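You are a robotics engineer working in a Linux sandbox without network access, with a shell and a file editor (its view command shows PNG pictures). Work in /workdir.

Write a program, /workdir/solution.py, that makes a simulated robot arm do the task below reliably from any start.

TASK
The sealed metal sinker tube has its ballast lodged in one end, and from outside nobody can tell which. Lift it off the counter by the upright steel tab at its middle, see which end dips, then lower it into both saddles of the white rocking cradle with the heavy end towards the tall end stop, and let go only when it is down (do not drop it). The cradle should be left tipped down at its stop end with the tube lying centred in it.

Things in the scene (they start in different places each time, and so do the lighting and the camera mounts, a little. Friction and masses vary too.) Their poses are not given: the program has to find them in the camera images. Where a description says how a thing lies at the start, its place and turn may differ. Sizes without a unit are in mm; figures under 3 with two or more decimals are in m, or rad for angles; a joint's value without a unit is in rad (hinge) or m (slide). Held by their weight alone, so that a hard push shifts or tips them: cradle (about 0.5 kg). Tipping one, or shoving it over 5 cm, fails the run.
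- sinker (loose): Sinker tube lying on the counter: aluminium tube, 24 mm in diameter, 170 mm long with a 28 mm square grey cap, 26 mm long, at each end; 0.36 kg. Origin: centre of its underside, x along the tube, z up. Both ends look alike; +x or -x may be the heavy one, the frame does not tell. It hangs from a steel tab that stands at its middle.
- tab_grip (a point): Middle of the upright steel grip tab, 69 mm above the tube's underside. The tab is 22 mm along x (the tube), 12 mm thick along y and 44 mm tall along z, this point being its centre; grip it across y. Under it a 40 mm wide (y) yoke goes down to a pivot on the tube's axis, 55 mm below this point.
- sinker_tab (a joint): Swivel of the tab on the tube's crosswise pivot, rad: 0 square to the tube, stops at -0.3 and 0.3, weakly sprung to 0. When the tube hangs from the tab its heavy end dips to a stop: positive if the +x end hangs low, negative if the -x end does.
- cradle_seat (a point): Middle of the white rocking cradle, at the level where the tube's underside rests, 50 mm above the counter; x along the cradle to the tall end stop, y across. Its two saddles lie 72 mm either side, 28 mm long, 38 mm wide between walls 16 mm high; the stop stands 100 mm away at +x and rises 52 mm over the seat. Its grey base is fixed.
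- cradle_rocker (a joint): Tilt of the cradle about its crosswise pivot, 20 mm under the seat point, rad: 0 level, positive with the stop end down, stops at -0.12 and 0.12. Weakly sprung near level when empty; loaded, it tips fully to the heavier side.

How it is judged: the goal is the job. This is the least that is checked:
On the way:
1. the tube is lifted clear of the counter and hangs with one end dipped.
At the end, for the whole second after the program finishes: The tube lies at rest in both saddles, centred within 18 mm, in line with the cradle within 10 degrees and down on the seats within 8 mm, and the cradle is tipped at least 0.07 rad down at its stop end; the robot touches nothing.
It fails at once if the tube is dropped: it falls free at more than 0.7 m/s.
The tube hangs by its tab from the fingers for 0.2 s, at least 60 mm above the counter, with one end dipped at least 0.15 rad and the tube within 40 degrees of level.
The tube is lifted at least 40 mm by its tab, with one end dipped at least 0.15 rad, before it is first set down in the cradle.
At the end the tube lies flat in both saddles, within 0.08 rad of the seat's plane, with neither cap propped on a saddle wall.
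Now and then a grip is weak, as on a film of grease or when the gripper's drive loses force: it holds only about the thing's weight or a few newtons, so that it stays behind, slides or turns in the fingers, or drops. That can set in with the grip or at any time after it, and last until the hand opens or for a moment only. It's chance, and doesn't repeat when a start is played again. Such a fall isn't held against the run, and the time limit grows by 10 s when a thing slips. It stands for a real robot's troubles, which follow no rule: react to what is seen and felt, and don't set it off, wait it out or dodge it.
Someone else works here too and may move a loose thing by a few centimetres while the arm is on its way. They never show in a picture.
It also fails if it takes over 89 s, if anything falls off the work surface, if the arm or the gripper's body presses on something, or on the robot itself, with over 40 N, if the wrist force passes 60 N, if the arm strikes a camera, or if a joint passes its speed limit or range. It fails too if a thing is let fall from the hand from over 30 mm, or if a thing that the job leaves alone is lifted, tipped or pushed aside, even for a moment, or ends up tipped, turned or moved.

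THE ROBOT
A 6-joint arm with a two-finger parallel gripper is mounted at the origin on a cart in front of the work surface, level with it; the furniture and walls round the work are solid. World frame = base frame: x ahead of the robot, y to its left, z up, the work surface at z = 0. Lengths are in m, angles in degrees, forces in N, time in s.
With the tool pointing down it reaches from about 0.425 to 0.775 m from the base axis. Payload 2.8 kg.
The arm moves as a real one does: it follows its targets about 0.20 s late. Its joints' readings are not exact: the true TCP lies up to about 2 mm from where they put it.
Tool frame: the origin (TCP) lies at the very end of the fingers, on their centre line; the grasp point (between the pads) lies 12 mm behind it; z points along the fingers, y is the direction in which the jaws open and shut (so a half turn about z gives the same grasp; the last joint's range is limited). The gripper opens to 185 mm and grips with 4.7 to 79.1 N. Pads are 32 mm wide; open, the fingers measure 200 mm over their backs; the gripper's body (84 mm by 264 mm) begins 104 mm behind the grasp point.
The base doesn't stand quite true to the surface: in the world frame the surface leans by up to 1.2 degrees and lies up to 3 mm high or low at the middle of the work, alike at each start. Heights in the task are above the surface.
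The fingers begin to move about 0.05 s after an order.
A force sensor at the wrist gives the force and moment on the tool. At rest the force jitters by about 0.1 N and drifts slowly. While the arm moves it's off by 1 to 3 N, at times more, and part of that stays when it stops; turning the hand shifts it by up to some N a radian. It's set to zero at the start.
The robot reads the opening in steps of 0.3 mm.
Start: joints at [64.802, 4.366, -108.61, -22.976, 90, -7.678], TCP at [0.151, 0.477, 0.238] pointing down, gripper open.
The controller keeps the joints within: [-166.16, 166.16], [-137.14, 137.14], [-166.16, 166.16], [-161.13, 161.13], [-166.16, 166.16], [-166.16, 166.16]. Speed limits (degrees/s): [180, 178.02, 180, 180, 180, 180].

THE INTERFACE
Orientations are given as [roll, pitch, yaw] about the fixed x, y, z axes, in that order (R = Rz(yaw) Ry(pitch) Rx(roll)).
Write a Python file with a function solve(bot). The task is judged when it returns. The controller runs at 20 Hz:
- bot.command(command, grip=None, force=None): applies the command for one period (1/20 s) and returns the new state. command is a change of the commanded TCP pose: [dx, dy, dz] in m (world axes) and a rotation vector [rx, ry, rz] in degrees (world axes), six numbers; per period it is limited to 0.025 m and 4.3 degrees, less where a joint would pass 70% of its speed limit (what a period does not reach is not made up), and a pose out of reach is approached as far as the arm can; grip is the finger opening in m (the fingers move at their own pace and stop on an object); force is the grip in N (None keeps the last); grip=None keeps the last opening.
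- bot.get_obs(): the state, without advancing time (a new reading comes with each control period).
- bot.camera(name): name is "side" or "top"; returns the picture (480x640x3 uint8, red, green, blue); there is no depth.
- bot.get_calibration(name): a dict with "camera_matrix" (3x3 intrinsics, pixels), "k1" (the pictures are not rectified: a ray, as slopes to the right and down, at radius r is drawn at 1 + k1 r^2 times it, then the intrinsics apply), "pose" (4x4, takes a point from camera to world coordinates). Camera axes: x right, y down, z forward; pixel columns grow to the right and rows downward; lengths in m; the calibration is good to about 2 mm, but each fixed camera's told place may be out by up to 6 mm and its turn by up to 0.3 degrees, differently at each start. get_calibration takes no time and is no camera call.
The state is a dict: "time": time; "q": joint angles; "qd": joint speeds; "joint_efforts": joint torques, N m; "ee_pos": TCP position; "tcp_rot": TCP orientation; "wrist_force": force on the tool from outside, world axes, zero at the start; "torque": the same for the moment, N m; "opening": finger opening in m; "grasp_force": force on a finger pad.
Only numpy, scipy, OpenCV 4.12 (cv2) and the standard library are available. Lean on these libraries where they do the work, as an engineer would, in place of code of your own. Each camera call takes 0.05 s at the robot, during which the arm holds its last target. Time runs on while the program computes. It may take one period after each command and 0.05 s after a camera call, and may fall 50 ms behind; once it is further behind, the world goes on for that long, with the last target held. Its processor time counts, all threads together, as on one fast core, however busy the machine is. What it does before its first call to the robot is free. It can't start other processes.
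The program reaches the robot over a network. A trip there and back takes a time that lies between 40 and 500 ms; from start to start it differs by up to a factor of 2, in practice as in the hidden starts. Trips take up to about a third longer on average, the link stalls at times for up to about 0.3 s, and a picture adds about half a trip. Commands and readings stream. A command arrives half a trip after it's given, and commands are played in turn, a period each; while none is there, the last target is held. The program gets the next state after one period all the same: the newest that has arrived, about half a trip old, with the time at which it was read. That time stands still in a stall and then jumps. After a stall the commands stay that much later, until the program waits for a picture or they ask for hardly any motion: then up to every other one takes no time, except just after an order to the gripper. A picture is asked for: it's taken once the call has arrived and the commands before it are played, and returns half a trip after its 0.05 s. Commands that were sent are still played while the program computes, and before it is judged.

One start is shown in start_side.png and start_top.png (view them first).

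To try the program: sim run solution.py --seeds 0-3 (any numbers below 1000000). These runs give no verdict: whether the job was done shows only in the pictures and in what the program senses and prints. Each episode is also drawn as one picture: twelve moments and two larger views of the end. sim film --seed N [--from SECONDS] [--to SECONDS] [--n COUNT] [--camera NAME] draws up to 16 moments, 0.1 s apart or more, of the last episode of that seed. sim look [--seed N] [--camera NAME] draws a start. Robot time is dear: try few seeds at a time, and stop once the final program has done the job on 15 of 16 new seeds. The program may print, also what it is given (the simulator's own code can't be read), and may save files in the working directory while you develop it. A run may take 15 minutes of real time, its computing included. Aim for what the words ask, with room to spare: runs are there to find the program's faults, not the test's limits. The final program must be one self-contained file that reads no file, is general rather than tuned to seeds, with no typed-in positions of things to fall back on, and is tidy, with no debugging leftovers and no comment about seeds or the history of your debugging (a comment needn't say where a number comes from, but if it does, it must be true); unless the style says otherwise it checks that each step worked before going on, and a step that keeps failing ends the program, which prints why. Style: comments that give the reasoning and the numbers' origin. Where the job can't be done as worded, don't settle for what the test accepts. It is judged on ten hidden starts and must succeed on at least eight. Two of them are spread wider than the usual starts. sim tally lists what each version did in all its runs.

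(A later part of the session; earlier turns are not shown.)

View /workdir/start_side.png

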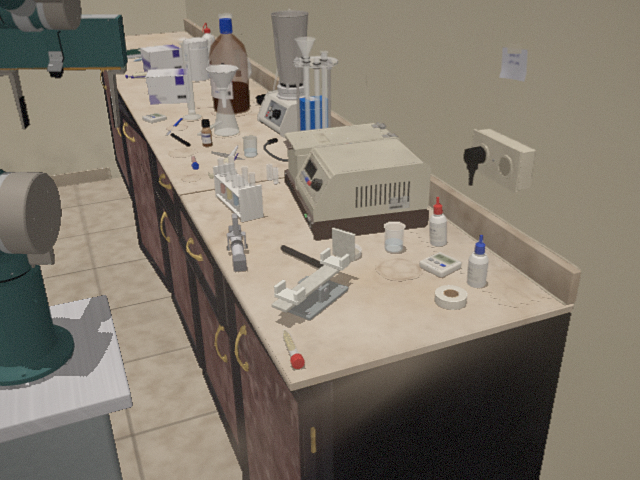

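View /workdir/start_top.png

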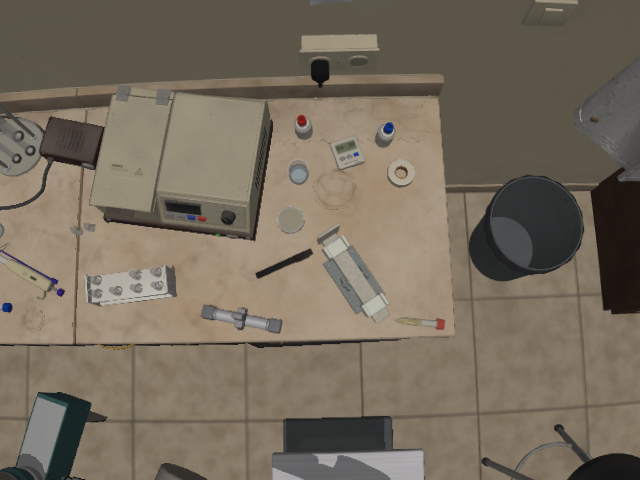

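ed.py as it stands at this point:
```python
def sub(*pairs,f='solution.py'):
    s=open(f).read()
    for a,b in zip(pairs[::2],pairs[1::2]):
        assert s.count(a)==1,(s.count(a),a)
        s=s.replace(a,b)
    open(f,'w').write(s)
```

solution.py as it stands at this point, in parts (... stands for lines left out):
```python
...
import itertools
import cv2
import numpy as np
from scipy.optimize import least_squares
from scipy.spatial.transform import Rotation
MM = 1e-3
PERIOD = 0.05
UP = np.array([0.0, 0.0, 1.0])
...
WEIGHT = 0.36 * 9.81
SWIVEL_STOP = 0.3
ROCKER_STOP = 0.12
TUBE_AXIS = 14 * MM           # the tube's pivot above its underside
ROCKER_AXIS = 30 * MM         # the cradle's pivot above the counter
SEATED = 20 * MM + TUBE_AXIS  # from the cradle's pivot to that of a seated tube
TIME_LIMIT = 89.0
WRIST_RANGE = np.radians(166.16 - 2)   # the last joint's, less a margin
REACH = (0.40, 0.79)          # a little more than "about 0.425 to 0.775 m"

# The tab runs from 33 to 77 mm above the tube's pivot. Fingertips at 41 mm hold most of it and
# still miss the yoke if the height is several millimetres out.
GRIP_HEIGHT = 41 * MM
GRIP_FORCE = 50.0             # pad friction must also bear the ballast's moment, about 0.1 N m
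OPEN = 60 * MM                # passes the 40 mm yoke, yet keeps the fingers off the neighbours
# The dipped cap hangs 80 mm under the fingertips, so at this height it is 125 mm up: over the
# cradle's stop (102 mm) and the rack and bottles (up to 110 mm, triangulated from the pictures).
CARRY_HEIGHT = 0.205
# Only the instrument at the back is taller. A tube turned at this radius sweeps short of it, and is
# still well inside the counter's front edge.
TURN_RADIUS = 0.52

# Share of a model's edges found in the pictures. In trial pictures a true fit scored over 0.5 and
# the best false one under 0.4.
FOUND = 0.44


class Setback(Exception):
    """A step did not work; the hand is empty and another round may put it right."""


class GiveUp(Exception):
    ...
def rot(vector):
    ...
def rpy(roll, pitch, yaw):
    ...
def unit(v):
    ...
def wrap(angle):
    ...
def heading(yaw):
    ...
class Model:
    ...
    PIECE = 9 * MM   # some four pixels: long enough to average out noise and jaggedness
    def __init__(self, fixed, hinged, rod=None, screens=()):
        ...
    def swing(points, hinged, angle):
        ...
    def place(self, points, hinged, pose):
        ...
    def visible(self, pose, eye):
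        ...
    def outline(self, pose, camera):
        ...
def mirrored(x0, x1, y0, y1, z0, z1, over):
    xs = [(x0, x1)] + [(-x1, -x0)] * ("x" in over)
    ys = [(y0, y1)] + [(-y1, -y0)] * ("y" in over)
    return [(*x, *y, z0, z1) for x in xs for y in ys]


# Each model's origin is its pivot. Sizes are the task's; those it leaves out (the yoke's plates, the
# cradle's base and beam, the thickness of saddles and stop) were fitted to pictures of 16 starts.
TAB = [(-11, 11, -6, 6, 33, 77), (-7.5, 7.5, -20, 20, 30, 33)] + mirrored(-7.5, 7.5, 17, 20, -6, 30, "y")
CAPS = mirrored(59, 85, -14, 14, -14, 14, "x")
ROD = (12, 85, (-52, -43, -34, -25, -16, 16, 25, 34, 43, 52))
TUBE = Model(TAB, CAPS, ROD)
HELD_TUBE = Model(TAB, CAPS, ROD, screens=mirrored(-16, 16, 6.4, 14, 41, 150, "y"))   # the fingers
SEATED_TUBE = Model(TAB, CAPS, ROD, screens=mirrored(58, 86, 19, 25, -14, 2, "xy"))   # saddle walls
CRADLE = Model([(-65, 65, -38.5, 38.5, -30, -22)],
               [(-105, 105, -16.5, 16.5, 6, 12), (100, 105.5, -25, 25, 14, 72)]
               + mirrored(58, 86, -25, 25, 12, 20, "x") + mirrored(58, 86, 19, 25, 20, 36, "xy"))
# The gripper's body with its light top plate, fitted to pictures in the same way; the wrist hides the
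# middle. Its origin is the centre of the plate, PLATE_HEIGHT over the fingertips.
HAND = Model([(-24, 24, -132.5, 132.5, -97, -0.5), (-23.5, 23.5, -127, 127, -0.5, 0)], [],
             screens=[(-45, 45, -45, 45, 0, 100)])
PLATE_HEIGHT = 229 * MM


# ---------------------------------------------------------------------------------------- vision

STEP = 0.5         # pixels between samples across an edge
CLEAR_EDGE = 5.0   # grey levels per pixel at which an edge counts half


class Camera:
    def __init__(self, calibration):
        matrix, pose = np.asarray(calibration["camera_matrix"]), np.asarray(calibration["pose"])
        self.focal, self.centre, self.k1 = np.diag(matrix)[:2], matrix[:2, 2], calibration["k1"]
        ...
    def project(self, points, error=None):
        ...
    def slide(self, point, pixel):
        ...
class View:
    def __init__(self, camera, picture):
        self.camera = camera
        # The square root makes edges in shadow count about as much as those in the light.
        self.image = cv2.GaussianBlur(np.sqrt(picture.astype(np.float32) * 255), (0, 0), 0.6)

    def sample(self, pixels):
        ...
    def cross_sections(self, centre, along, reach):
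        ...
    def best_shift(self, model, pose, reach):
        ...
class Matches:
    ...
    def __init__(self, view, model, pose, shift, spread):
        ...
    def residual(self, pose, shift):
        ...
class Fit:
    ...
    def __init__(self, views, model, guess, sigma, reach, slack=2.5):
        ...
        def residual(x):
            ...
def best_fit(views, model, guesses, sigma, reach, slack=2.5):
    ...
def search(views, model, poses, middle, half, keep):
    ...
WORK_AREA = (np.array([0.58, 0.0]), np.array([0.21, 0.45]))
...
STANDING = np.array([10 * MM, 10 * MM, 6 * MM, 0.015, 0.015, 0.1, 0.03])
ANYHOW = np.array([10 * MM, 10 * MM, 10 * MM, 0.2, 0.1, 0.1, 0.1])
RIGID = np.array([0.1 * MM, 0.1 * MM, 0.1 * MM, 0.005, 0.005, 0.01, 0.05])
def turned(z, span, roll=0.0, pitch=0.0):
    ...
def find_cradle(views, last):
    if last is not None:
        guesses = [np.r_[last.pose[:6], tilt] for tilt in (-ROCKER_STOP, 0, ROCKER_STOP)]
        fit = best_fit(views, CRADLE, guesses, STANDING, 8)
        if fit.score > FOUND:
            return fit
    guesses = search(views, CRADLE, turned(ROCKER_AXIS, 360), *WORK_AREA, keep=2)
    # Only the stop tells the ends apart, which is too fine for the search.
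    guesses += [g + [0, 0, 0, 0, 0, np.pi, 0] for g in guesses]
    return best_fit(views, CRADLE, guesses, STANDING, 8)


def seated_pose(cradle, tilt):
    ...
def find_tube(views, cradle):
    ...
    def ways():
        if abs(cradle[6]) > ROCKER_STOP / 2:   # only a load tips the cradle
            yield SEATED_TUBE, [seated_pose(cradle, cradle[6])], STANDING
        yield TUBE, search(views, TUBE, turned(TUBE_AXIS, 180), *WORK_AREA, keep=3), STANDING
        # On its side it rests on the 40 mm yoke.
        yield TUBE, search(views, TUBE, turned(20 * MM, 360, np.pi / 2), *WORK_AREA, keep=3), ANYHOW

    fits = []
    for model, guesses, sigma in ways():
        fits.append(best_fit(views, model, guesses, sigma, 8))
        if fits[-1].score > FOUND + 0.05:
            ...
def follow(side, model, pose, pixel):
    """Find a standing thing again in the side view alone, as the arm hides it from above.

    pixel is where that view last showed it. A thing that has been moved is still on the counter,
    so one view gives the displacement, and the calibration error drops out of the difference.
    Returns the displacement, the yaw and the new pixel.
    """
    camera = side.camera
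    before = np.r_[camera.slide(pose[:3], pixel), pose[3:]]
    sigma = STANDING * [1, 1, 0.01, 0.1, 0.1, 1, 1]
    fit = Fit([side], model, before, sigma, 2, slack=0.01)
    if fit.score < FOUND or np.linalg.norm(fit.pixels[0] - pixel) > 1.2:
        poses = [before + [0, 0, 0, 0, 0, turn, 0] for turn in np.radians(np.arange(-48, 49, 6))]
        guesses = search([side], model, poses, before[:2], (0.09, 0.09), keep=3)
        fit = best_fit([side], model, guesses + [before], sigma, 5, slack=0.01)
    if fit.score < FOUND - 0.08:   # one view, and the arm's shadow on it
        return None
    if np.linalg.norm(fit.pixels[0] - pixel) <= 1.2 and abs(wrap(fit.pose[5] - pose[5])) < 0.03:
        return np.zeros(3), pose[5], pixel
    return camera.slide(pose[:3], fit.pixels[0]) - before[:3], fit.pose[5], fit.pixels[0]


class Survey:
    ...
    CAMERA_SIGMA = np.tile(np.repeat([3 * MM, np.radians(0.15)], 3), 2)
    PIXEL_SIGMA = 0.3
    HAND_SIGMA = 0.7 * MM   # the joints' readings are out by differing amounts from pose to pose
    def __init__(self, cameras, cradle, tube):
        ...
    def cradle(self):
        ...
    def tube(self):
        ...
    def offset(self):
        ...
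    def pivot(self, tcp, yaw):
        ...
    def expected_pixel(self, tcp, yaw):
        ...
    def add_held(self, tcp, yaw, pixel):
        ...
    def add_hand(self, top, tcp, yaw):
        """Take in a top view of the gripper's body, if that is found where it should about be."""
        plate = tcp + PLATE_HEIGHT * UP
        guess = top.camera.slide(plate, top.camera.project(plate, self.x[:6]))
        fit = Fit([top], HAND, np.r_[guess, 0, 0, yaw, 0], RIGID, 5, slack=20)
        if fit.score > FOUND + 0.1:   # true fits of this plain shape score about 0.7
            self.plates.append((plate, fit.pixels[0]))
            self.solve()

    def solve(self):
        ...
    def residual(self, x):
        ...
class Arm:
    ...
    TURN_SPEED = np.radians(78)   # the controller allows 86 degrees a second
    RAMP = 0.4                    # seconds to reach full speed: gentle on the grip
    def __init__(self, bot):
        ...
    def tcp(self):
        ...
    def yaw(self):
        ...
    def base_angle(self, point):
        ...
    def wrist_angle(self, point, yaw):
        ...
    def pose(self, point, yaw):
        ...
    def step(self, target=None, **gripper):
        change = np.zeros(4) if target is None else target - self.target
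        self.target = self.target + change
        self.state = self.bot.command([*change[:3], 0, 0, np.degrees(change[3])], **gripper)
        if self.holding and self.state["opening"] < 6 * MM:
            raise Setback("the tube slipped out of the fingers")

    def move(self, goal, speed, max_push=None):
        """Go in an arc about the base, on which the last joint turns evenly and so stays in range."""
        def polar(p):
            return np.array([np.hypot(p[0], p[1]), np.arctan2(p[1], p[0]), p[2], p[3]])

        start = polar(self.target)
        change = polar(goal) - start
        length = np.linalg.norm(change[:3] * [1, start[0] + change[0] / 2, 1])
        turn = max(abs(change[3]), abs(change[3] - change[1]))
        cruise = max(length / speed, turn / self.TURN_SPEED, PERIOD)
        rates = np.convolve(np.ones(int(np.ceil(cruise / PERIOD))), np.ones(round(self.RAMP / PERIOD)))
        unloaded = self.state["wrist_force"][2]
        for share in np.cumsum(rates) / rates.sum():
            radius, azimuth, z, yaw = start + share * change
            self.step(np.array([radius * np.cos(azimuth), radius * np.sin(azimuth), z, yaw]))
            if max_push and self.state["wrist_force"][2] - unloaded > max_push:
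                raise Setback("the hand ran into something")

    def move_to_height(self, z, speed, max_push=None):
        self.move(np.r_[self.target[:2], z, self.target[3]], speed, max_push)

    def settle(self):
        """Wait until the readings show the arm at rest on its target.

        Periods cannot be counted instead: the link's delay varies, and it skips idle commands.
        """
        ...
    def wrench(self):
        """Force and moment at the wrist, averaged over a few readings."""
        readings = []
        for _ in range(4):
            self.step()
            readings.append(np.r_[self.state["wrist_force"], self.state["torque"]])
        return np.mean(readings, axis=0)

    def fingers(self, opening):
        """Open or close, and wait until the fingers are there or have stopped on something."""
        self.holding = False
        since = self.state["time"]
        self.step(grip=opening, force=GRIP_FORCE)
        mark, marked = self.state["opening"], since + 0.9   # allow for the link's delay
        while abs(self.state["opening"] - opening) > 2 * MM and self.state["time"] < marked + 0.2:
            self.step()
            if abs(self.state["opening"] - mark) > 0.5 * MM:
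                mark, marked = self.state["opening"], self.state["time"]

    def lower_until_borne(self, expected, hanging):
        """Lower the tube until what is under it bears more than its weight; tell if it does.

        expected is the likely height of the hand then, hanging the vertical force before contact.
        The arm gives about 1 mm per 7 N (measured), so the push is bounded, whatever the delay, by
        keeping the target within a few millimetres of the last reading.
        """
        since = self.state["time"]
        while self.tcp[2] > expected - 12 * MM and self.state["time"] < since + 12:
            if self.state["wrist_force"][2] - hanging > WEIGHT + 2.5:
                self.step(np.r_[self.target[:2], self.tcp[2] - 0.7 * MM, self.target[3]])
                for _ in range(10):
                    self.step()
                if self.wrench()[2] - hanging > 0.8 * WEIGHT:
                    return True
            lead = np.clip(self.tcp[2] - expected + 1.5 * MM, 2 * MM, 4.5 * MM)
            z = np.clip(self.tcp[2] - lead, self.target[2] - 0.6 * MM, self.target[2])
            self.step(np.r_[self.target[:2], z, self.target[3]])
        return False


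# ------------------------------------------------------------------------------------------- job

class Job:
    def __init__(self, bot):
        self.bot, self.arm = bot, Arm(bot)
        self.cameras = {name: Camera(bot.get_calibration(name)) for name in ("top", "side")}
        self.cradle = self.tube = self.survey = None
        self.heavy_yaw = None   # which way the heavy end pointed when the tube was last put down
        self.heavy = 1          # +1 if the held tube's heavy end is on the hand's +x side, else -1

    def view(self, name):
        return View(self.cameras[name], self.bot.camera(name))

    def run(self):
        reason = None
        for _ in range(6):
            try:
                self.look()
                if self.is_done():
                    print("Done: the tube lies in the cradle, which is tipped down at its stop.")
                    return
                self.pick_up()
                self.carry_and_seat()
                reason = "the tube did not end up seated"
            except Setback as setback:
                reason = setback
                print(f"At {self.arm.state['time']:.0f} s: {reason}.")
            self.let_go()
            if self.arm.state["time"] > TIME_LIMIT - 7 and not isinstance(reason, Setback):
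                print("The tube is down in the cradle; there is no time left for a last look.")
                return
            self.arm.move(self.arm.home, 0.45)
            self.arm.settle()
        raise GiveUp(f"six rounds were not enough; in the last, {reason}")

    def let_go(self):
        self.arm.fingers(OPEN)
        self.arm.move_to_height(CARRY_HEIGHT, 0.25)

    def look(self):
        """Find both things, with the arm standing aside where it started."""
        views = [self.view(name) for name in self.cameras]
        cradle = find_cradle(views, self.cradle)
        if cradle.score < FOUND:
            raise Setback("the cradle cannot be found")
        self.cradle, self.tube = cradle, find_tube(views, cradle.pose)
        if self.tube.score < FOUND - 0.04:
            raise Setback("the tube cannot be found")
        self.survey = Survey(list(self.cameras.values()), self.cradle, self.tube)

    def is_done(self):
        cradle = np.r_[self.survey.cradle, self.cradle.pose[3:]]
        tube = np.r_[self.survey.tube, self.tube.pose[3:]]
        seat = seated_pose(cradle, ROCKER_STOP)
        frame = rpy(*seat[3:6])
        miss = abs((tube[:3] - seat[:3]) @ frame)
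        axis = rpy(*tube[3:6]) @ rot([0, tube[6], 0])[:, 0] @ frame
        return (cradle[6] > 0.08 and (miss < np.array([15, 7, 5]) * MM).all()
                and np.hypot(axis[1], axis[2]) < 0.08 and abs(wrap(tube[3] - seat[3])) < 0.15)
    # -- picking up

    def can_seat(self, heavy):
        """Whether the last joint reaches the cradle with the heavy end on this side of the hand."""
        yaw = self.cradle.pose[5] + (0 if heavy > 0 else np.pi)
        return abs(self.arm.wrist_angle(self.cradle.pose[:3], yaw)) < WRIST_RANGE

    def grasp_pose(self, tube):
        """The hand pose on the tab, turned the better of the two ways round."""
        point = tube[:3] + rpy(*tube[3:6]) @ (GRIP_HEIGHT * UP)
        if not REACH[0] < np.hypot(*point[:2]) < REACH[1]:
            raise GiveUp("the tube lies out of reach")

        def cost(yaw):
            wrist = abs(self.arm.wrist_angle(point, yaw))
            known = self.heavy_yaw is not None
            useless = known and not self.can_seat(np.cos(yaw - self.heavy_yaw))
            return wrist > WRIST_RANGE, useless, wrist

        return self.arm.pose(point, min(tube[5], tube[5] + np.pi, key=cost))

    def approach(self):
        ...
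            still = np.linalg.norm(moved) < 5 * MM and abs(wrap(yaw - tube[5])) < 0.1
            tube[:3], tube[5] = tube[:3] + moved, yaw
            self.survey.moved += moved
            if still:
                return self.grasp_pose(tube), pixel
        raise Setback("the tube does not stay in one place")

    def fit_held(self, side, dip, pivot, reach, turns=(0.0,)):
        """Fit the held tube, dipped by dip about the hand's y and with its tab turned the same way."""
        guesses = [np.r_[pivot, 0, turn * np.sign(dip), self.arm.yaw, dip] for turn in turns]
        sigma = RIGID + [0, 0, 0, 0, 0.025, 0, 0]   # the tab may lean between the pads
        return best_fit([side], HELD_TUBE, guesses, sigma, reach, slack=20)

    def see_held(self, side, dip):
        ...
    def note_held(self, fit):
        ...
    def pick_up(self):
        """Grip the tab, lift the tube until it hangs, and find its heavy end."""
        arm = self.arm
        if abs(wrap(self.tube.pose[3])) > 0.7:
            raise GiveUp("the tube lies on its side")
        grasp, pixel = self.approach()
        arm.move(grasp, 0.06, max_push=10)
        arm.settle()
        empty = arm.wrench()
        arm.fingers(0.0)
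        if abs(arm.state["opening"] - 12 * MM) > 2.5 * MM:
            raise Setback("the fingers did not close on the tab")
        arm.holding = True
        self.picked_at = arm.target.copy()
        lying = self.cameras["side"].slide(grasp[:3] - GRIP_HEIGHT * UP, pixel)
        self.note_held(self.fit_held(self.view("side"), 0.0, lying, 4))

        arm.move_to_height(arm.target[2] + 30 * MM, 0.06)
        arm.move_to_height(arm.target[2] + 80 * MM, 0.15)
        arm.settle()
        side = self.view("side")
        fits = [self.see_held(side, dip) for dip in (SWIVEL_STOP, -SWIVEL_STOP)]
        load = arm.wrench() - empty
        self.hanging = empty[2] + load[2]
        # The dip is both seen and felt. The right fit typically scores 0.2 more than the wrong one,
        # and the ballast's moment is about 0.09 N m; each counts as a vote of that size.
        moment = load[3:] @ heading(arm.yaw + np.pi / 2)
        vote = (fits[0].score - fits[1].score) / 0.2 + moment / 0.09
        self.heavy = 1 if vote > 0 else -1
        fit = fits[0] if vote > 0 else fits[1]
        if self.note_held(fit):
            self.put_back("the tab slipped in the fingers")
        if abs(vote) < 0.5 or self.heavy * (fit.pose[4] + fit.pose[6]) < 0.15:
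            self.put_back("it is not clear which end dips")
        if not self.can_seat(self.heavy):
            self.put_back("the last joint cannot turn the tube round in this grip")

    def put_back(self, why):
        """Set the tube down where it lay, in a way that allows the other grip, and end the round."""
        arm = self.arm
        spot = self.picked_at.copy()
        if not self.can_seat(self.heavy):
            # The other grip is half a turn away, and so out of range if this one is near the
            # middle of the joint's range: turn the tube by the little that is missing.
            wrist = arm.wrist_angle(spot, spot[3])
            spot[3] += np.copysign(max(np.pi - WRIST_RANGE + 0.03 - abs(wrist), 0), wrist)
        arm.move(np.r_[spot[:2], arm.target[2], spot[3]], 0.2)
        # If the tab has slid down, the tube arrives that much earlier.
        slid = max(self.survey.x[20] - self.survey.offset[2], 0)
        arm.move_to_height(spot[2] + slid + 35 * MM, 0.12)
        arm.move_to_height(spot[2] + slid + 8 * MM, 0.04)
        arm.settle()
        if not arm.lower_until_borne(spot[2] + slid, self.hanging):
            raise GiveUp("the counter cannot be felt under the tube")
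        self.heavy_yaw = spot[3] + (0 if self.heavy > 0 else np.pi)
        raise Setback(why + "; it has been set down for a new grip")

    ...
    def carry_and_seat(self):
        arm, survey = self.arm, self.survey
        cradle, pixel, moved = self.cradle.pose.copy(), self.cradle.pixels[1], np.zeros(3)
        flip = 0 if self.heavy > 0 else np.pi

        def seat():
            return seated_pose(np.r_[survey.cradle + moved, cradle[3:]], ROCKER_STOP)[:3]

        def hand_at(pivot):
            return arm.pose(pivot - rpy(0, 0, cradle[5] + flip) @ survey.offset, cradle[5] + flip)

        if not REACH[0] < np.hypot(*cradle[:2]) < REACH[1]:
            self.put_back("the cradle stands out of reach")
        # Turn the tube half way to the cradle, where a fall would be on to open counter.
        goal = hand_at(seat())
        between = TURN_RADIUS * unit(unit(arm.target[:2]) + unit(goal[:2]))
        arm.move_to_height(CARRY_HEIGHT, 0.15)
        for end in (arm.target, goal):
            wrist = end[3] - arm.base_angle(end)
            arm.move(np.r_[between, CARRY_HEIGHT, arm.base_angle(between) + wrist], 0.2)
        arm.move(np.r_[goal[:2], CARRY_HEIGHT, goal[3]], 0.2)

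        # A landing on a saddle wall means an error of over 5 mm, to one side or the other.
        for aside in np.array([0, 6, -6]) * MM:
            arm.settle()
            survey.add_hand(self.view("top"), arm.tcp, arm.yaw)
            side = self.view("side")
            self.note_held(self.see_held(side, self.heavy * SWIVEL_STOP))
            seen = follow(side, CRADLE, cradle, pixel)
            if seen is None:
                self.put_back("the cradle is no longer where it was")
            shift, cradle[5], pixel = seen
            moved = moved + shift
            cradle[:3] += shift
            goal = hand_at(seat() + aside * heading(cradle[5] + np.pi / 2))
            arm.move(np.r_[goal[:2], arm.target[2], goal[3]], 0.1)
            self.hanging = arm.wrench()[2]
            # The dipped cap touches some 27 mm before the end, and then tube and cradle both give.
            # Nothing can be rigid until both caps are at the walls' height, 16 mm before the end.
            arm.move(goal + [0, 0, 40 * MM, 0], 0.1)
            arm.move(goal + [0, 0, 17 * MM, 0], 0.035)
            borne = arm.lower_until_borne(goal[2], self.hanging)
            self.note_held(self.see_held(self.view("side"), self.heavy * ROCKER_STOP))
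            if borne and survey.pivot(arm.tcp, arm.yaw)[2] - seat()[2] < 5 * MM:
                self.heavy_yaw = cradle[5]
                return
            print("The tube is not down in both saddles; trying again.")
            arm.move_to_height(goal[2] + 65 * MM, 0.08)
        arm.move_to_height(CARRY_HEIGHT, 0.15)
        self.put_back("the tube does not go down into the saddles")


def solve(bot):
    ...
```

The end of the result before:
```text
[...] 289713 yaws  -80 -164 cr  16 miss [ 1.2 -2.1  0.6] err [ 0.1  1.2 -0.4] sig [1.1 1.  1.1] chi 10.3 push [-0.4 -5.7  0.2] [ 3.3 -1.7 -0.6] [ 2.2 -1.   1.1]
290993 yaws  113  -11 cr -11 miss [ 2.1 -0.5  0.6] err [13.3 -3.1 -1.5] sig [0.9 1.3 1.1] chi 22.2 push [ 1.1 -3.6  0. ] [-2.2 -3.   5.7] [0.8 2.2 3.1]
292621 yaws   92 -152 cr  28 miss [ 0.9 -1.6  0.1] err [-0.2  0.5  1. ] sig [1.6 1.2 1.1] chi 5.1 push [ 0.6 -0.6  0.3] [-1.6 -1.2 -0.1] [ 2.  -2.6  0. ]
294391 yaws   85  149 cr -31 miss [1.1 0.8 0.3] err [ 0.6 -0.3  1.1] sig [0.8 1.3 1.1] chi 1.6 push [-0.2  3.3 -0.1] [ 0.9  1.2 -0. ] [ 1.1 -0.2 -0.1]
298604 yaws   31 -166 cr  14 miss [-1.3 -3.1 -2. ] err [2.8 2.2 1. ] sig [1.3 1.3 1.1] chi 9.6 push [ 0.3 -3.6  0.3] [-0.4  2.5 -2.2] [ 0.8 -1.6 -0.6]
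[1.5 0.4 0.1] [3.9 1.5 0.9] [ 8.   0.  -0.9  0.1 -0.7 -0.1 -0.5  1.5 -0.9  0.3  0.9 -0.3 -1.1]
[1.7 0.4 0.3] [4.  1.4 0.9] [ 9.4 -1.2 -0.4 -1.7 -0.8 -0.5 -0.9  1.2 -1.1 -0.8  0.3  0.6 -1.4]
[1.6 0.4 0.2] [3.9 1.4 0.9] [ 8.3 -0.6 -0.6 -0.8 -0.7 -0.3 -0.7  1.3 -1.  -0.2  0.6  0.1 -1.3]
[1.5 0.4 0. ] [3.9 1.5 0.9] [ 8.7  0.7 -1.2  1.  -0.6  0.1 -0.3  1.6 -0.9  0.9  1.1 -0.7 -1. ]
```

```bash
cd /workdir; python3 - <<'E'
from ed import sub
sub('''OPEN = 60 * MM                # passes the 40 mm yoke, yet keeps the fingers off the neighbours
''','''# With 8 mm to spare on each side of the 12 mm tab, the fingers are 43 mm over their backs: hardly
# wider than the yoke, so they fit wherever the tube does, even against the instrument's wall.
OPEN = 28 * MM
''',
'''# Share of a model's edges found in the pictures. In trial pictures a true fit scored over 0.5 and
# the best false one under 0.4.
FOUND = 0.44
''','''# A fit's score is the share of the model's edges found in the pictures. In trial pictures a true fit
# scored over 0.5 (0.45 if partly hidden) and the best false one under 0.4.
FOUND = 0.41
CLEAR = 0.48   # good enough to look no further
''',
'''        self.image = cv2.GaussianBlur(np.sqrt(picture.astype(np.float32) * 255), (0, 0), 0.6)
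''','''        image = cv2.GaussianBlur(np.sqrt(picture.astype(np.float32)), (0, 0), 0.6)
        # Scaling by the picture's strongest twentieth of slopes evens out dim and bright lighting.
        slope = np.hypot(cv2.Sobel(image, -1, 1, 0), cv2.Sobel(image, -1, 0, 1))[::2, ::2] / 8
        self.image = image / np.float32(np.percentile(slope.mean(2), 95))
''',
'''CLEAR_EDGE = 5.0   # grey levels per pixel at which an edge counts half''','''CLEAR_EDGE = 0.32  # slope, in a View's units per pixel, at which an edge counts half''',
'PLATE_HEIGHT = 229','PLATE_HEIGHT = 228',
'''        if fit.score > FOUND:
            return fit
    guesses''','''        if fit.score > CLEAR:
            return fit
    guesses''',
'''    guesses += [g + [0, 0, 0, 0, 0, np.pi, 0] for g in guesses]
    return best_fit(views, CRADLE, guesses, STANDING, 8)
''','''    guesses += [g + [0, 0, 0, 0, 0, np.pi, 0] for g in guesses]
    return best_fit(views, CRADLE, guesses + known, STANDING, 8)
''',
'''    if last is not None:
        guesses = [np.r_[last.pose[:6], tilt] for tilt in (-ROCKER_STOP, 0, ROCKER_STOP)]
        fit = best_fit(views, CRADLE, guesses, STANDING, 8)
''','''    """Look where the cradle was last seen, if it has been, and else all over the counter."""
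    known = [np.r_[last.pose[:6], tilt] for tilt in (-ROCKER_STOP, 0, ROCKER_STOP)] if last else []
    if known:
        fit = best_fit(views, CRADLE, known, STANDING, 8)
''',
'''            yield SEATED_TUBE, [seated_pose(cradle, cradle[6])], STANDING
''','''            seated = seated_pose(cradle, cradle[6])
            yield SEATED_TUBE, [seated], STANDING
            # Fallen across it, or propped on its walls.
            for roll in (0, np.pi / 2):
                poses = turned(seated[2] + 8 * MM, 360, roll, cradle[6])
                yield TUBE, search(views, TUBE, poses, cradle[:2], (0.08, 0.08), keep=3), ANYHOW
''',
'fits[-1].score > FOUND + 0.05','fits[-1].score > CLEAR',
'''    if fit.score < FOUND or np''','''    if fit.score < CLEAR or np''',
'FOUND - 0.08:','FOUND - 0.05:',
'fit.score > FOUND + 0.1:','fit.score > CLEAR + 0.05:',
'''    def move(self, goal, speed, max_push=None):''','''    def move(self, goal, speed):''',
'''        unloaded = self.state["wrist_force"][2]
        for share''','''        for share''',
'''            if max_push and self.state["wrist_force"][2] - unloaded > max_push:
                raise Setback("the hand ran into something")
''','',
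'''z, speed, max_push=None):
        self.move(np.r_[self.target[:2], z, self.target[3]], speed, max_push)
''','''z, speed):
        self.move(np.r_[self.target[:2], z, self.target[3]], speed)

    def move_over(self, goal):
        """Go up, across above everything on the counter, and straight down."""
        if self.target[2] < CARRY_HEIGHT - 5 * MM:
            self.move_to_height(CARRY_HEIGHT, 0.3)
        self.move(np.r_[goal[:2], CARRY_HEIGHT, goal[3]], 0.4)
        self.move(goal, 0.25)
''',
'def fingers(self, opening):','def fingers(self, opening, force=GRIP_FORCE):','force=GRIP_FORCE)\n        mark','force=force)\n        mark')
s=open('solution.py').read()
a=s.index('    def lower_until_borne'); b=s.index('# ------------------------------------------------------------------------------------------- job')
s=s[:a]+'''    def feel_down(self, floor, unloaded, push, near=-np.inf):
        """Go down until the vertical force is push over unloaded (True), or to floor (False).

        The arm gives about 1 mm per 7 N (measured). Keeping the target within 4.5 mm of the last
        reading, and within 2 mm from the height near on, bounds the force whatever the link's delay.
        """
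        since = self.state["time"]
        while self.tcp[2] > floor and self.state["time"] < since + 12:
            if self.state["wrist_force"][2] - unloaded > push:
                self.step(np.r_[self.target[:2], self.tcp[2] - 0.7 * MM, self.target[3]])
                return True
            lead = np.clip(self.tcp[2] - near + 1.5 * MM, 2 * MM, 4.5 * MM)
            z = np.clip(self.tcp[2] - lead, self.target[2] - 0.6 * MM, self.target[2])
            self.step(np.r_[self.target[:2], z, self.target[3]])
        return False

    def lower_until_borne(self, expected, hanging):
        """Lower the tube until what is under it bears its weight, at rest too; tell if it does.

        expected is the likely height of the hand then, hanging the vertical force before contact.
        """
        for _ in range(3):
            # The sensor is out by up to about 2.5 N while the arm moves.
            if not self.feel_down(expected - 12 * MM, hanging, WEIGHT + 2.5, expected):
                return False
            for _ in range(8):
                self.step()
            if self.wrench()[2] - hanging > 0.8 * WEIGHT:
                return True
        return False


'''+s[b:]
a=s.index('class Job:'); b=s.index('    def look(self)')
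s=s[:a]+'''class Job:
    def __init__(self, bot):
        self.bot, self.arm = bot, Arm(bot)
        self.cameras = {name: Camera(bot.get_calibration(name)) for name in ("top", "side")}
        self.cradle = self.tube = self.survey = None   # as of the last look
        self.picked_at = None   # hand pose at which the tube was gripped
        self.hanging = None     # vertical force with the tube hanging free
        self.heavy = 0          # +1 or -1: the held tube's heavy end is on that side of the hand's x
        self.heavy_yaw = None   # which way the heavy end pointed when the tube last left the hand

    def view(self, name):
        return View(self.cameras[name], self.bot.camera(name))

    def time_left(self):
        return TIME_LIMIT - self.arm.state["time"]

    def run(self):
        felt_seated = False
        for _ in range(6):
            try:
                self.look()
                if self.is_done():
                    print("Done: the tube lies in the cradle, which is tipped down at its stop.")
                    return
                if felt_seated and self.time_left() < 30:   # about what a round takes
                    raise GiveUp("the tube does not look seated, and there is no time to try again")
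                felt_seated = False
                if abs(wrap(self.tube.pose[3])) > np.pi / 4:
                    self.stand_up()
                else:
                    self.pick_up()
                    self.carry_and_seat()
                    felt_seated = True
            except Setback as setback:
                print(f"At {self.arm.state['time']:.0f} s: {setback}.")
            self.let_go()
            if felt_seated and self.time_left() < 9:   # about what a last look may take
                print("The tube was felt and seen to be down; there is no time for a last look.")
                return
            self.arm.move(self.arm.home, 0.45)
            self.arm.settle()
        raise GiveUp("six rounds were not enough")

    def let_go(self):
        arm = self.arm
        if self.heavy:
            self.heavy_yaw, self.heavy = arm.yaw + (0 if self.heavy > 0 else np.pi), 0
        arm.fingers(max(OPEN, arm.state["opening"]))
        arm.move_to_height(max(CARRY_HEIGHT, arm.target[2]), 0.25)

'''+s[b:]
a=s.index('    def grasp_pose'); b=s.index('    def fit_held')
s=s[:a]+'''    def hand_pose(self, point, yaw):
        """The hand at the point, turned to yaw or half a turn from it, whichever serves better."""
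        if not REACH[0] < np.hypot(*point[:2]) < REACH[1]:
            raise GiveUp("the tube lies out of reach")

        def cost(yaw):
            wrist = abs(self.arm.wrist_angle(point, yaw))
            known = self.heavy_yaw is not None
            useless = known and not self.can_seat(np.cos(yaw - self.heavy_yaw))
            return wrist > WRIST_RANGE, useless, wrist

        return self.arm.pose(point, min(yaw, yaw + np.pi, key=cost))

    def approach(self, along_tab, turn, opening):
        """Hover 60 mm over a point of the tab, and follow the tube if it has been moved.

        The hand is turned by turn from the tube. Returns the hand pose on that point, and the
        tube's pose and its pixel in the side view.
        """
        arm, survey = self.arm, self.survey
        tube, pixel = self.tube.pose.copy(), self.tube.pixels[1]

        def on_tab():
            return self.hand_pose(tube[:3] + rpy(*tube[3:6]) @ (along_tab * UP), tube[5] + turn)

        arm.step(grip=opening)
        for _ in range(3):
            arm.move_over(on_tab() + [0, 0, 60 * MM, 0])
            arm.settle()
            if not survey.plates:
                survey.add_hand(self.view("top"), arm.tcp, arm.yaw)
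            seen = follow(self.view("side"), TUBE, tube, pixel)
            if seen is None:
                raise Setback("the tube is no longer where it was")
            moved, yaw, pixel = seen
            still = np.linalg.norm(moved) < 5 * MM and abs(wrap(yaw - tube[5])) < 0.1
            survey.moved += moved
            tube[:2], tube[5] = (survey.tube + survey.moved)[:2], yaw
            if still:
                return on_tab(), tube, pixel
        raise Setback("the tube does not stay in one place")

    def stand_up(self):
        """Roll a tube that has fallen on its side back upright, without lifting it.

        The tab is pinched across its edges so lightly that it can turn between the pads, and is led
        up in an arc about the caps' far lower edge.
        """
        arm, pinch, width = self.arm, 63 * MM, 22 * MM
        pose, tube, _ = self.approach(pinch, np.pi / 2, width + 16 * MM)
        unloaded = arm.wrench()[2]
        arm.move(pose + [0, 0, 14 * MM, 0], 0.08)
        arm.feel_down(pose[2] - 10 * MM, unloaded, 4)
        if arm.tcp[2] > pose[2]:
            raise Setback("the fingers cannot get round the fallen tab")
        arm.move_to_height(arm.tcp[2] + 1 * MM, 0.05)
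        arm.fingers(0.0, force=6)
        if abs(arm.state["opening"] - width) > 3 * MM:
            raise Setback("the fingers did not close on the fallen tab")
        outward = unit(rpy(*tube[3:6]) @ UP * [1, 1, 0])
        start, edge = arm.target.copy(), np.array([pinch + TUBE_AXIS, TUBE_AXIS])
        for angle in np.pi / 4 * (1 - np.cos(np.linspace(0, np.pi, 45))):
            out, up = rot([0, 0, angle])[:2, :2] @ edge - edge
            arm.step(start + np.r_[out * outward + up * UP, 0])
        arm.settle()
        arm.fingers(width + 16 * MM)
        print("The tube lay on its side and has been rolled back.")

'''+s[b:]
open('solution.py','w').write(s)
sub('''        if abs(wrap(self.tube.pose[3])) > 0.7:
            raise GiveUp("the tube lies on its side")
        grasp, pixel = self.approach()
        arm.move(grasp, 0.06, max_push=10)
''','''        grasp, tube, pixel = self.approach(GRIP_HEIGHT, 0, OPEN)
        # Feel the way past the top of the tab, which a finger would land on if the aim were off.
        tab_top = grasp[2] + 77 * MM - GRIP_HEIGHT
        unloaded = arm.wrench()[2]
        arm.move(np.r_[grasp[:2], tab_top + 6 * MM, grasp[3]], 0.06)
        if arm.feel_down(tab_top - 6 * MM, unloaded, 6):
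            raise Setback("a finger came down on the tab")
        arm.move(grasp, 0.08)
''',
'''        arm.holding = True
        self.picked_at = arm.target.copy()
        lying = self.cameras["side"].slide(grasp[:3] - GRIP_HEIGHT * UP, pixel)
        self.note_held(self.fit_held(self.view("side"), 0.0, lying, 4))
''','''        arm.holding = True
        self.picked_at = arm.target.copy()
        slope = (tube[4] + tube[6]) * np.cos(tube[5] - grasp[3])
        lying = self.cameras["side"].slide(tube[:3], pixel)
        self.note_held(self.fit_held(self.view("side"), slope, lying, 3))
        if arm.state["grasp_force"] < GRIP_FORCE / 2:
            raise Setback("the grip is too weak to lift with")
''',
'''        if self.note_held(fit):
            self.put_back''','''        if self.note_held(fit) or arm.state["grasp_force"] < GRIP_FORCE / 2:
            self.put_back''',
'''        self.heavy_yaw = spot[3] + (0 if self.heavy > 0 else np.pi)
''','',
'''                self.heavy_yaw = cradle[5]
''','',
'self.tube.score < FOUND - 0.04','self.tube.score < FOUND',
'''            self.note_held(self.see_held(side, self.heavy * SWIVEL_STOP))
''','''            fit = self.see_held(side, self.heavy * SWIVEL_STOP)
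            self.note_held(fit)
            # Any steeper, and the low cap would come down short of its saddle.
            if not 0.15 < self.heavy * (fit.pose[4] + fit.pose[6]) < 0.6:
                self.put_back("the tab has turned in the fingers")
''',
'''        arm.move(np.r_[spot[:2], arm.target[2], spot[3]], 0.2)
''','''        if np.linalg.norm(spot[:2] - arm.target[:2]) > 10 * MM:
            arm.move_to_height(CARRY_HEIGHT, 0.15)
        arm.move(np.r_[spot[:2], arm.target[2], spot[3]], 0.2)
''',
'''        arm.move_to_height(CARRY_HEIGHT, 0.15)
        self.put_back("the tube does not''','''        self.put_back("the tube does not''')
sub("'follow'","'follow'",f='dbg_tail.py') if 0 else None
E
cat > inj_knock.py <<'E'

# dev only: knock the tube over once before starting
_run=Job.run
def _r(s):
    s.look(); a=s.arm; t=s.tube.pose; side=heading(t[5]+np.pi/2); side*=np.sign(side@(s.cradle.pose[:3]-t[:3])*[1,1,1][0] if abs(side[1])>.6 else side[0])
    a.step(grip=0); p=s.hand_pose(np.r_[t[:2],t[2]+.062]-side*.03,t[5]); a.move_over(p); a.settle()
    a.move(p+np.r_[side*.06,0][:4]+[0,0,-.012,0],.04); a.move(a.target+np.r_[side*.025,0]+[0,0,-.012,0],.04); a.settle(); s.let_go(); a.move(a.home,.45); a.settle()
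    _run(s)
Job.run=_r
E
cat > inj_weak.py <<'E'

# dev only: weakest grip force from some time after closing, for a while
def _inject(s,k,st={}):
    j=s.job; t=j.arm.state['time']
    if not st:
        r=np.random.default_rng(int(_L['cal']['top']['pose'][0,3]*1e6)); st.update(d=r.choice([0.5,2.5,6,9,13]),n=r.choice([1.,99]),t0=None,on=0); print('inject',st)
    if st['t0'] is None and j.arm.holding: st['t0']=t
    if st['t0'] is not None:
        if st['on']==0 and t>st['t0']+st['d']: st['on']=1; print('%.1f weak on'%t); return dict(k,force=4.7)
        if st['on']==1 and (t>st['t0']+st['d']+st['n'] or not j.arm.holding): st['on']=2; print('%.1f weak off'%t); return {'force':50.,**k}
    return k
E
cat solution.py dbg_tail.py > dbg.py; cat dbg.py inj_knock.py > dbgk.py; cat dbg.py inj_weak.py > dbgw.py
sim run dbg.py --seeds 18,20 | grep -v drawn; sim run dbgk.py --seeds 4,7
```

```text
seed 18: ran (72.68 s, 2.04 s of it while the program computed)
  peaks (forces smoothed over 0.04 s; joint_speed as a share of its limit): {'wrist_N': 35.79, 'joint_speed': 0.43}; upsets: ['sinker was moved 35 mm at 3.9 s']
  printed:
    tag 263111
      0.0 look cradle [ 0.59  -0.042  0.028  0.008 -0.008 -0.028 -0.026] 0.68 tube [ 0.603  0.149  0.013 -0.002  0.013  2.687  0.008] 0.58
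      5.4 add_hand None 1 off [ -0.  -0. -41.] cradle [588.2 -48.5  37.3] chi2 2.4
          follow (array([31.9, 19. ,  0. ]), np.float64(0.001))
          follow (array([0., 0., 0.]), np.float64(0.0))
     15.4 add_held False 1 off [ -0.3   0.  -32.2] cradle [588.  -48.5  37.6] chi2 2.5
     18.8 see_held 0.31 turn 0.01 sw 0.29 stray [-1.   3.2]
     18.8 see_held 0.46 turn -0.02 sw -0.29 stray [0.4 0.1]
     19.7 add_held False 1 off [  0.3  -0.  -33. ] cradle [588.2 -48.6  37.1] chi2 3.2
     25.5 lower_until_borne True dz -1.7 F 13.3
    At 25 s: the last joint cannot turn the tube round in this grip; it has been set down for a new grip.
     29.8 look cradle [ 0.59  -0.041  0.028  0.01  -0.011 -0.028 -0.024] 0.68 tube [ 0.636  0.164  0.014 -0.005  0.007  2.689  0.01 ] 0.59
     37.3 add_hand None 1 off [ -0.  -0. -41.] cradle [590.2 -49.6  38.3] chi2 4.4
          follow (array([0., 0., 0.]), np.float64(0.0))
     45.6 add_held False 1 off [ -4.4   0.  -28. ] cradle [590.3 -49.6  38. ] chi2 4.5
     50.8 see_held 0.48 turn 0.02 sw 0.30 stray [0.4 0.3]
     50.8 see_held 0.31 turn -0.02 sw -0.29 stray [-1.4  0.6]
     51.6 add_held False 1 off [ -5.1   0.  -29.5] cradle [590.6 -49.6  37. ] chi2 5.4
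     57.6 add_hand None 2 off [ -4.    0.  -29.5] cradle [589.8 -48.5  36.6] chi2 10.3
     57.6 see_held 0.45 turn 0.00 sw 0.31 stray [-1.2  0.3]
     57.6 add_held False 2 off [ -5.3   0.  -32. ] cradle [590.8 -48.9  34.3] chi2 10.9
          follow (array([0., 0., 0.]), np.float64(0.0))
     64.8 lower_until_borne True dz 0.4 F 11.7
     64.8 see_held 0.41 turn -0.01 sw 0.11 stray [ 0.3 -0. ]
     64.8 add_held False 2 off [ -5.   -0.  -31.8] cradle [590.7 -48.9  34.4] chi2 11.2
     70.1 look cradle [ 0.59  -0.041  0.029  0.003 -0.012 -0.026  0.117] 0.58 tube [ 0.595 -0.041  0.063 -0.01   0.093 -0.029  0.014] 0.51 MISS [ 2.1  0.2 -0.6]
    Done: the tube lies in the cradle, which is tipped down at its stop.
seed 20: ran (46.69 s, 1.33 s of it while the program computed)
  peaks (forces smoothed over 0.04 s; joint_speed as a share of its limit): {'wrist_N': 8.32, 'joint_speed': 0.43}; upsets: ['sinker was moved 26 mm at 3.5 s']
  printed:
    tag 298604
      0.0 look cradle [ 0.546 -0.163  0.029  0.003 -0.012  0.24  -0.022] 0.60 tube [ 0.481  0.221  0.011 -0.01  -0.009  0.536  0.006] 0.51
      5.5 add_hand None 1 off [ -0.  -0. -41.] cradle [ 546.1 -164.5   29.7] chi2 1.6
          follow (array([-20.2,  14.5,   0. ]), np.float64(0.006))
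          follow (array([0., 0., 0.]), np.float64(0.0))
     16.9 add_held False 1 off [  1.4  -0.2 -46.6] cradle [ 545.9 -164.2   29.3] chi2 2.3
     20.2 see_held 0.32 turn -0.00 sw 0.29 stray [-0.2 -1. ]
     20.2 see_held 0.54 turn 0.02 sw -0.33 stray [-0.8 -0.5]
     21.2 add_held False 1 off [  0.4   0.2 -44.9] cradle [ 545.8 -164.2   30.2] chi2 5.0
     28.3 add_hand None 2 off [ -0.    0.2 -45.3] cradle [ 545.4 -163.4   29.2] chi2 7.7
     28.3 see_held 0.49 turn -0.03 sw -0.30 stray [-0.6 -1.1]
     28.3 add_held False 2 off [  0.2  -0.2 -43.4] cradle [ 545.6 -163.5   29.3] chi2 10.1
          follow (array([0., 0., 0.]), np.float64(0.0))
     37.0 lower_until_borne True dz -0.6 F 11.6
     37.0 see_held 0.43 turn -0.01 sw -0.10 stray [0.1 1.3]
     37.0 add_held False 2 off [  0.7   0.2 -43.4] cradle [ 545.5 -163.1   30.8] chi2 15.3
     43.6 look cradle [ 0.548 -0.161  0.028  0.001 -0.012  0.238  0.118] 0.48 tube [ 0.548 -0.168  0.062 -0.003  0.088  0.239  0.019] 0.49 MISS [-1.3 -2.8 -1.8]
    Done: the tube lies in the cradle, which is tipped down at its stop.
2 run
seed 4: ran (77.39 s, 3.26 s of it while the program computed)
  peaks (forces smoothed over 0.04 s; joint_speed as a share of its limit): {'wrist_N': 10.21, 'joint_speed': 0.42}
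  printed:
    tag 294607
      0.0 look cradle [ 0.559 -0.119  0.027  0.001 -0.01   0.128 -0.027] 0.66 tube [0.502 0.199 0.01  0.004 0.009 2.784 0.007] 0.60
     14.5 look cradle [ 0.559 -0.118  0.027  0.001 -0.013  0.128 -0.024] 0.66 tube [ 0.489  0.168  0.017  1.624 -0.018  5.847  0.012] 0.57
     20.9 add_hand None 1 off [ -0.  -0. -41.] cradle [ 561.8 -121.2   27.6] chi2 2.2
          follow (array([-1. , -2.4,  0. ]), np.float64(0.04))
    The tube lay on its side and has been rolled back.
     36.4 look cradle [ 0.559 -0.118  0.027  0.001 -0.014  0.128 -0.023] 0.66 tube [ 0.505  0.208  0.01   0.001 -0.01   2.722  0.029] 0.63
     42.0 add_hand None 1 off [ -0.  -0. -41.] cradle [ 561.8 -122.4   27.5] chi2 3.6
          follow (array([0., 0., 0.]), np.float64(0.0))
     49.3 add_held False 1 off [ -0.5  -0.1 -43.7] cradle [ 562.  -122.4   27. ] chi2 3.8
     52.9 see_held 0.28 turn 0.01 sw 0.28 stray [ 0.8 -1.2]
     52.9 see_held 0.51 turn 0.02 sw -0.30 stray [ 0.4 -0.7]
     53.8 add_held False 1 off [ -0.2   0.1 -40.9] cradle [ 561.6 -122.2   28.9] chi2 5.8
     59.8 add_hand None 2 off [  0.1   0.1 -40.3] cradle [ 562.3 -121.6   29. ] chi2 7.3
     59.8 see_held 0.53 turn -0.01 sw -0.30 stray [-0.3  0.3]
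     59.8 add_held False 2 off [  0.4   0.1 -41.5] cradle [ 562.6 -121.8   28.2] chi2 7.4
          follow (array([0., 0., 0.]), np.float64(0.0))
     67.8 lower_until_borne True dz 0.6 F 13.5
     67.8 see_held 0.47 turn -0.01 sw -0.10 stray [-0.   0.3]
     67.8 add_held False 2 off [  0.5   0.1 -41.6] cradle [ 562.5 -121.7   28.5] chi2 7.8
     74.5 look cradle [ 0.56  -0.117  0.026 -0.001 -0.015  0.127  0.113] 0.58 tube [ 0.565 -0.119  0.059 -0.012  0.092  0.125  0.012] 0.51 MISS [ 1.2 -2.1  0.5]
    Done: the tube lies in the cradle, which is tipped down at its stop.
seed 7: ran (49.84 s, 6.11 s of it while the program computed)
  peaks (forces smoothed over 0.04 s; joint_speed as a share of its limit): {'wrist_N': 16.34, 'joint_speed': 0.33}
  printed:
    tag 293736
      0.0 look cradle [ 0.584 -0.015  0.03   0.    -0.009  0.361 -0.025] 0.66 tube [ 0.45   0.171  0.012 -0.003  0.005  2.019  0.018] 0.56
     15.0 look cradle [ 0.584 -0.015  0.03   0.001 -0.012  0.359 -0.023] 0.66 tube [ 0.481  0.186  0.013  1.586  0.023  2.108 -0.003] 0.52
     20.7 add_hand None 1 off [ -0.  -0. -41.] cradle [586.1 -18.8  33.5] chi2 3.4
          follow (array([ 3.7, 17.7,  0. ]), np.float64(0.012))
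          follow (array([0., 0., 0.]), np.float64(0.0))
    At 29 s: the fingers cannot get round the fallen tab.
    At 33 s: the tube cannot be found.
    At 36 s: the tube cannot be found.
    At 39 s: the tube cannot be found.
    At 42 s: the tube cannot be found.
    At 45 s: the tube cannot be found.
    Stopped six rounds were not enough
seed 4 drawn, picture: /workdir/pics/film_58_4.png
seed 7 drawn, picture: /workdir/pics/film_58_7.png
2 run
```

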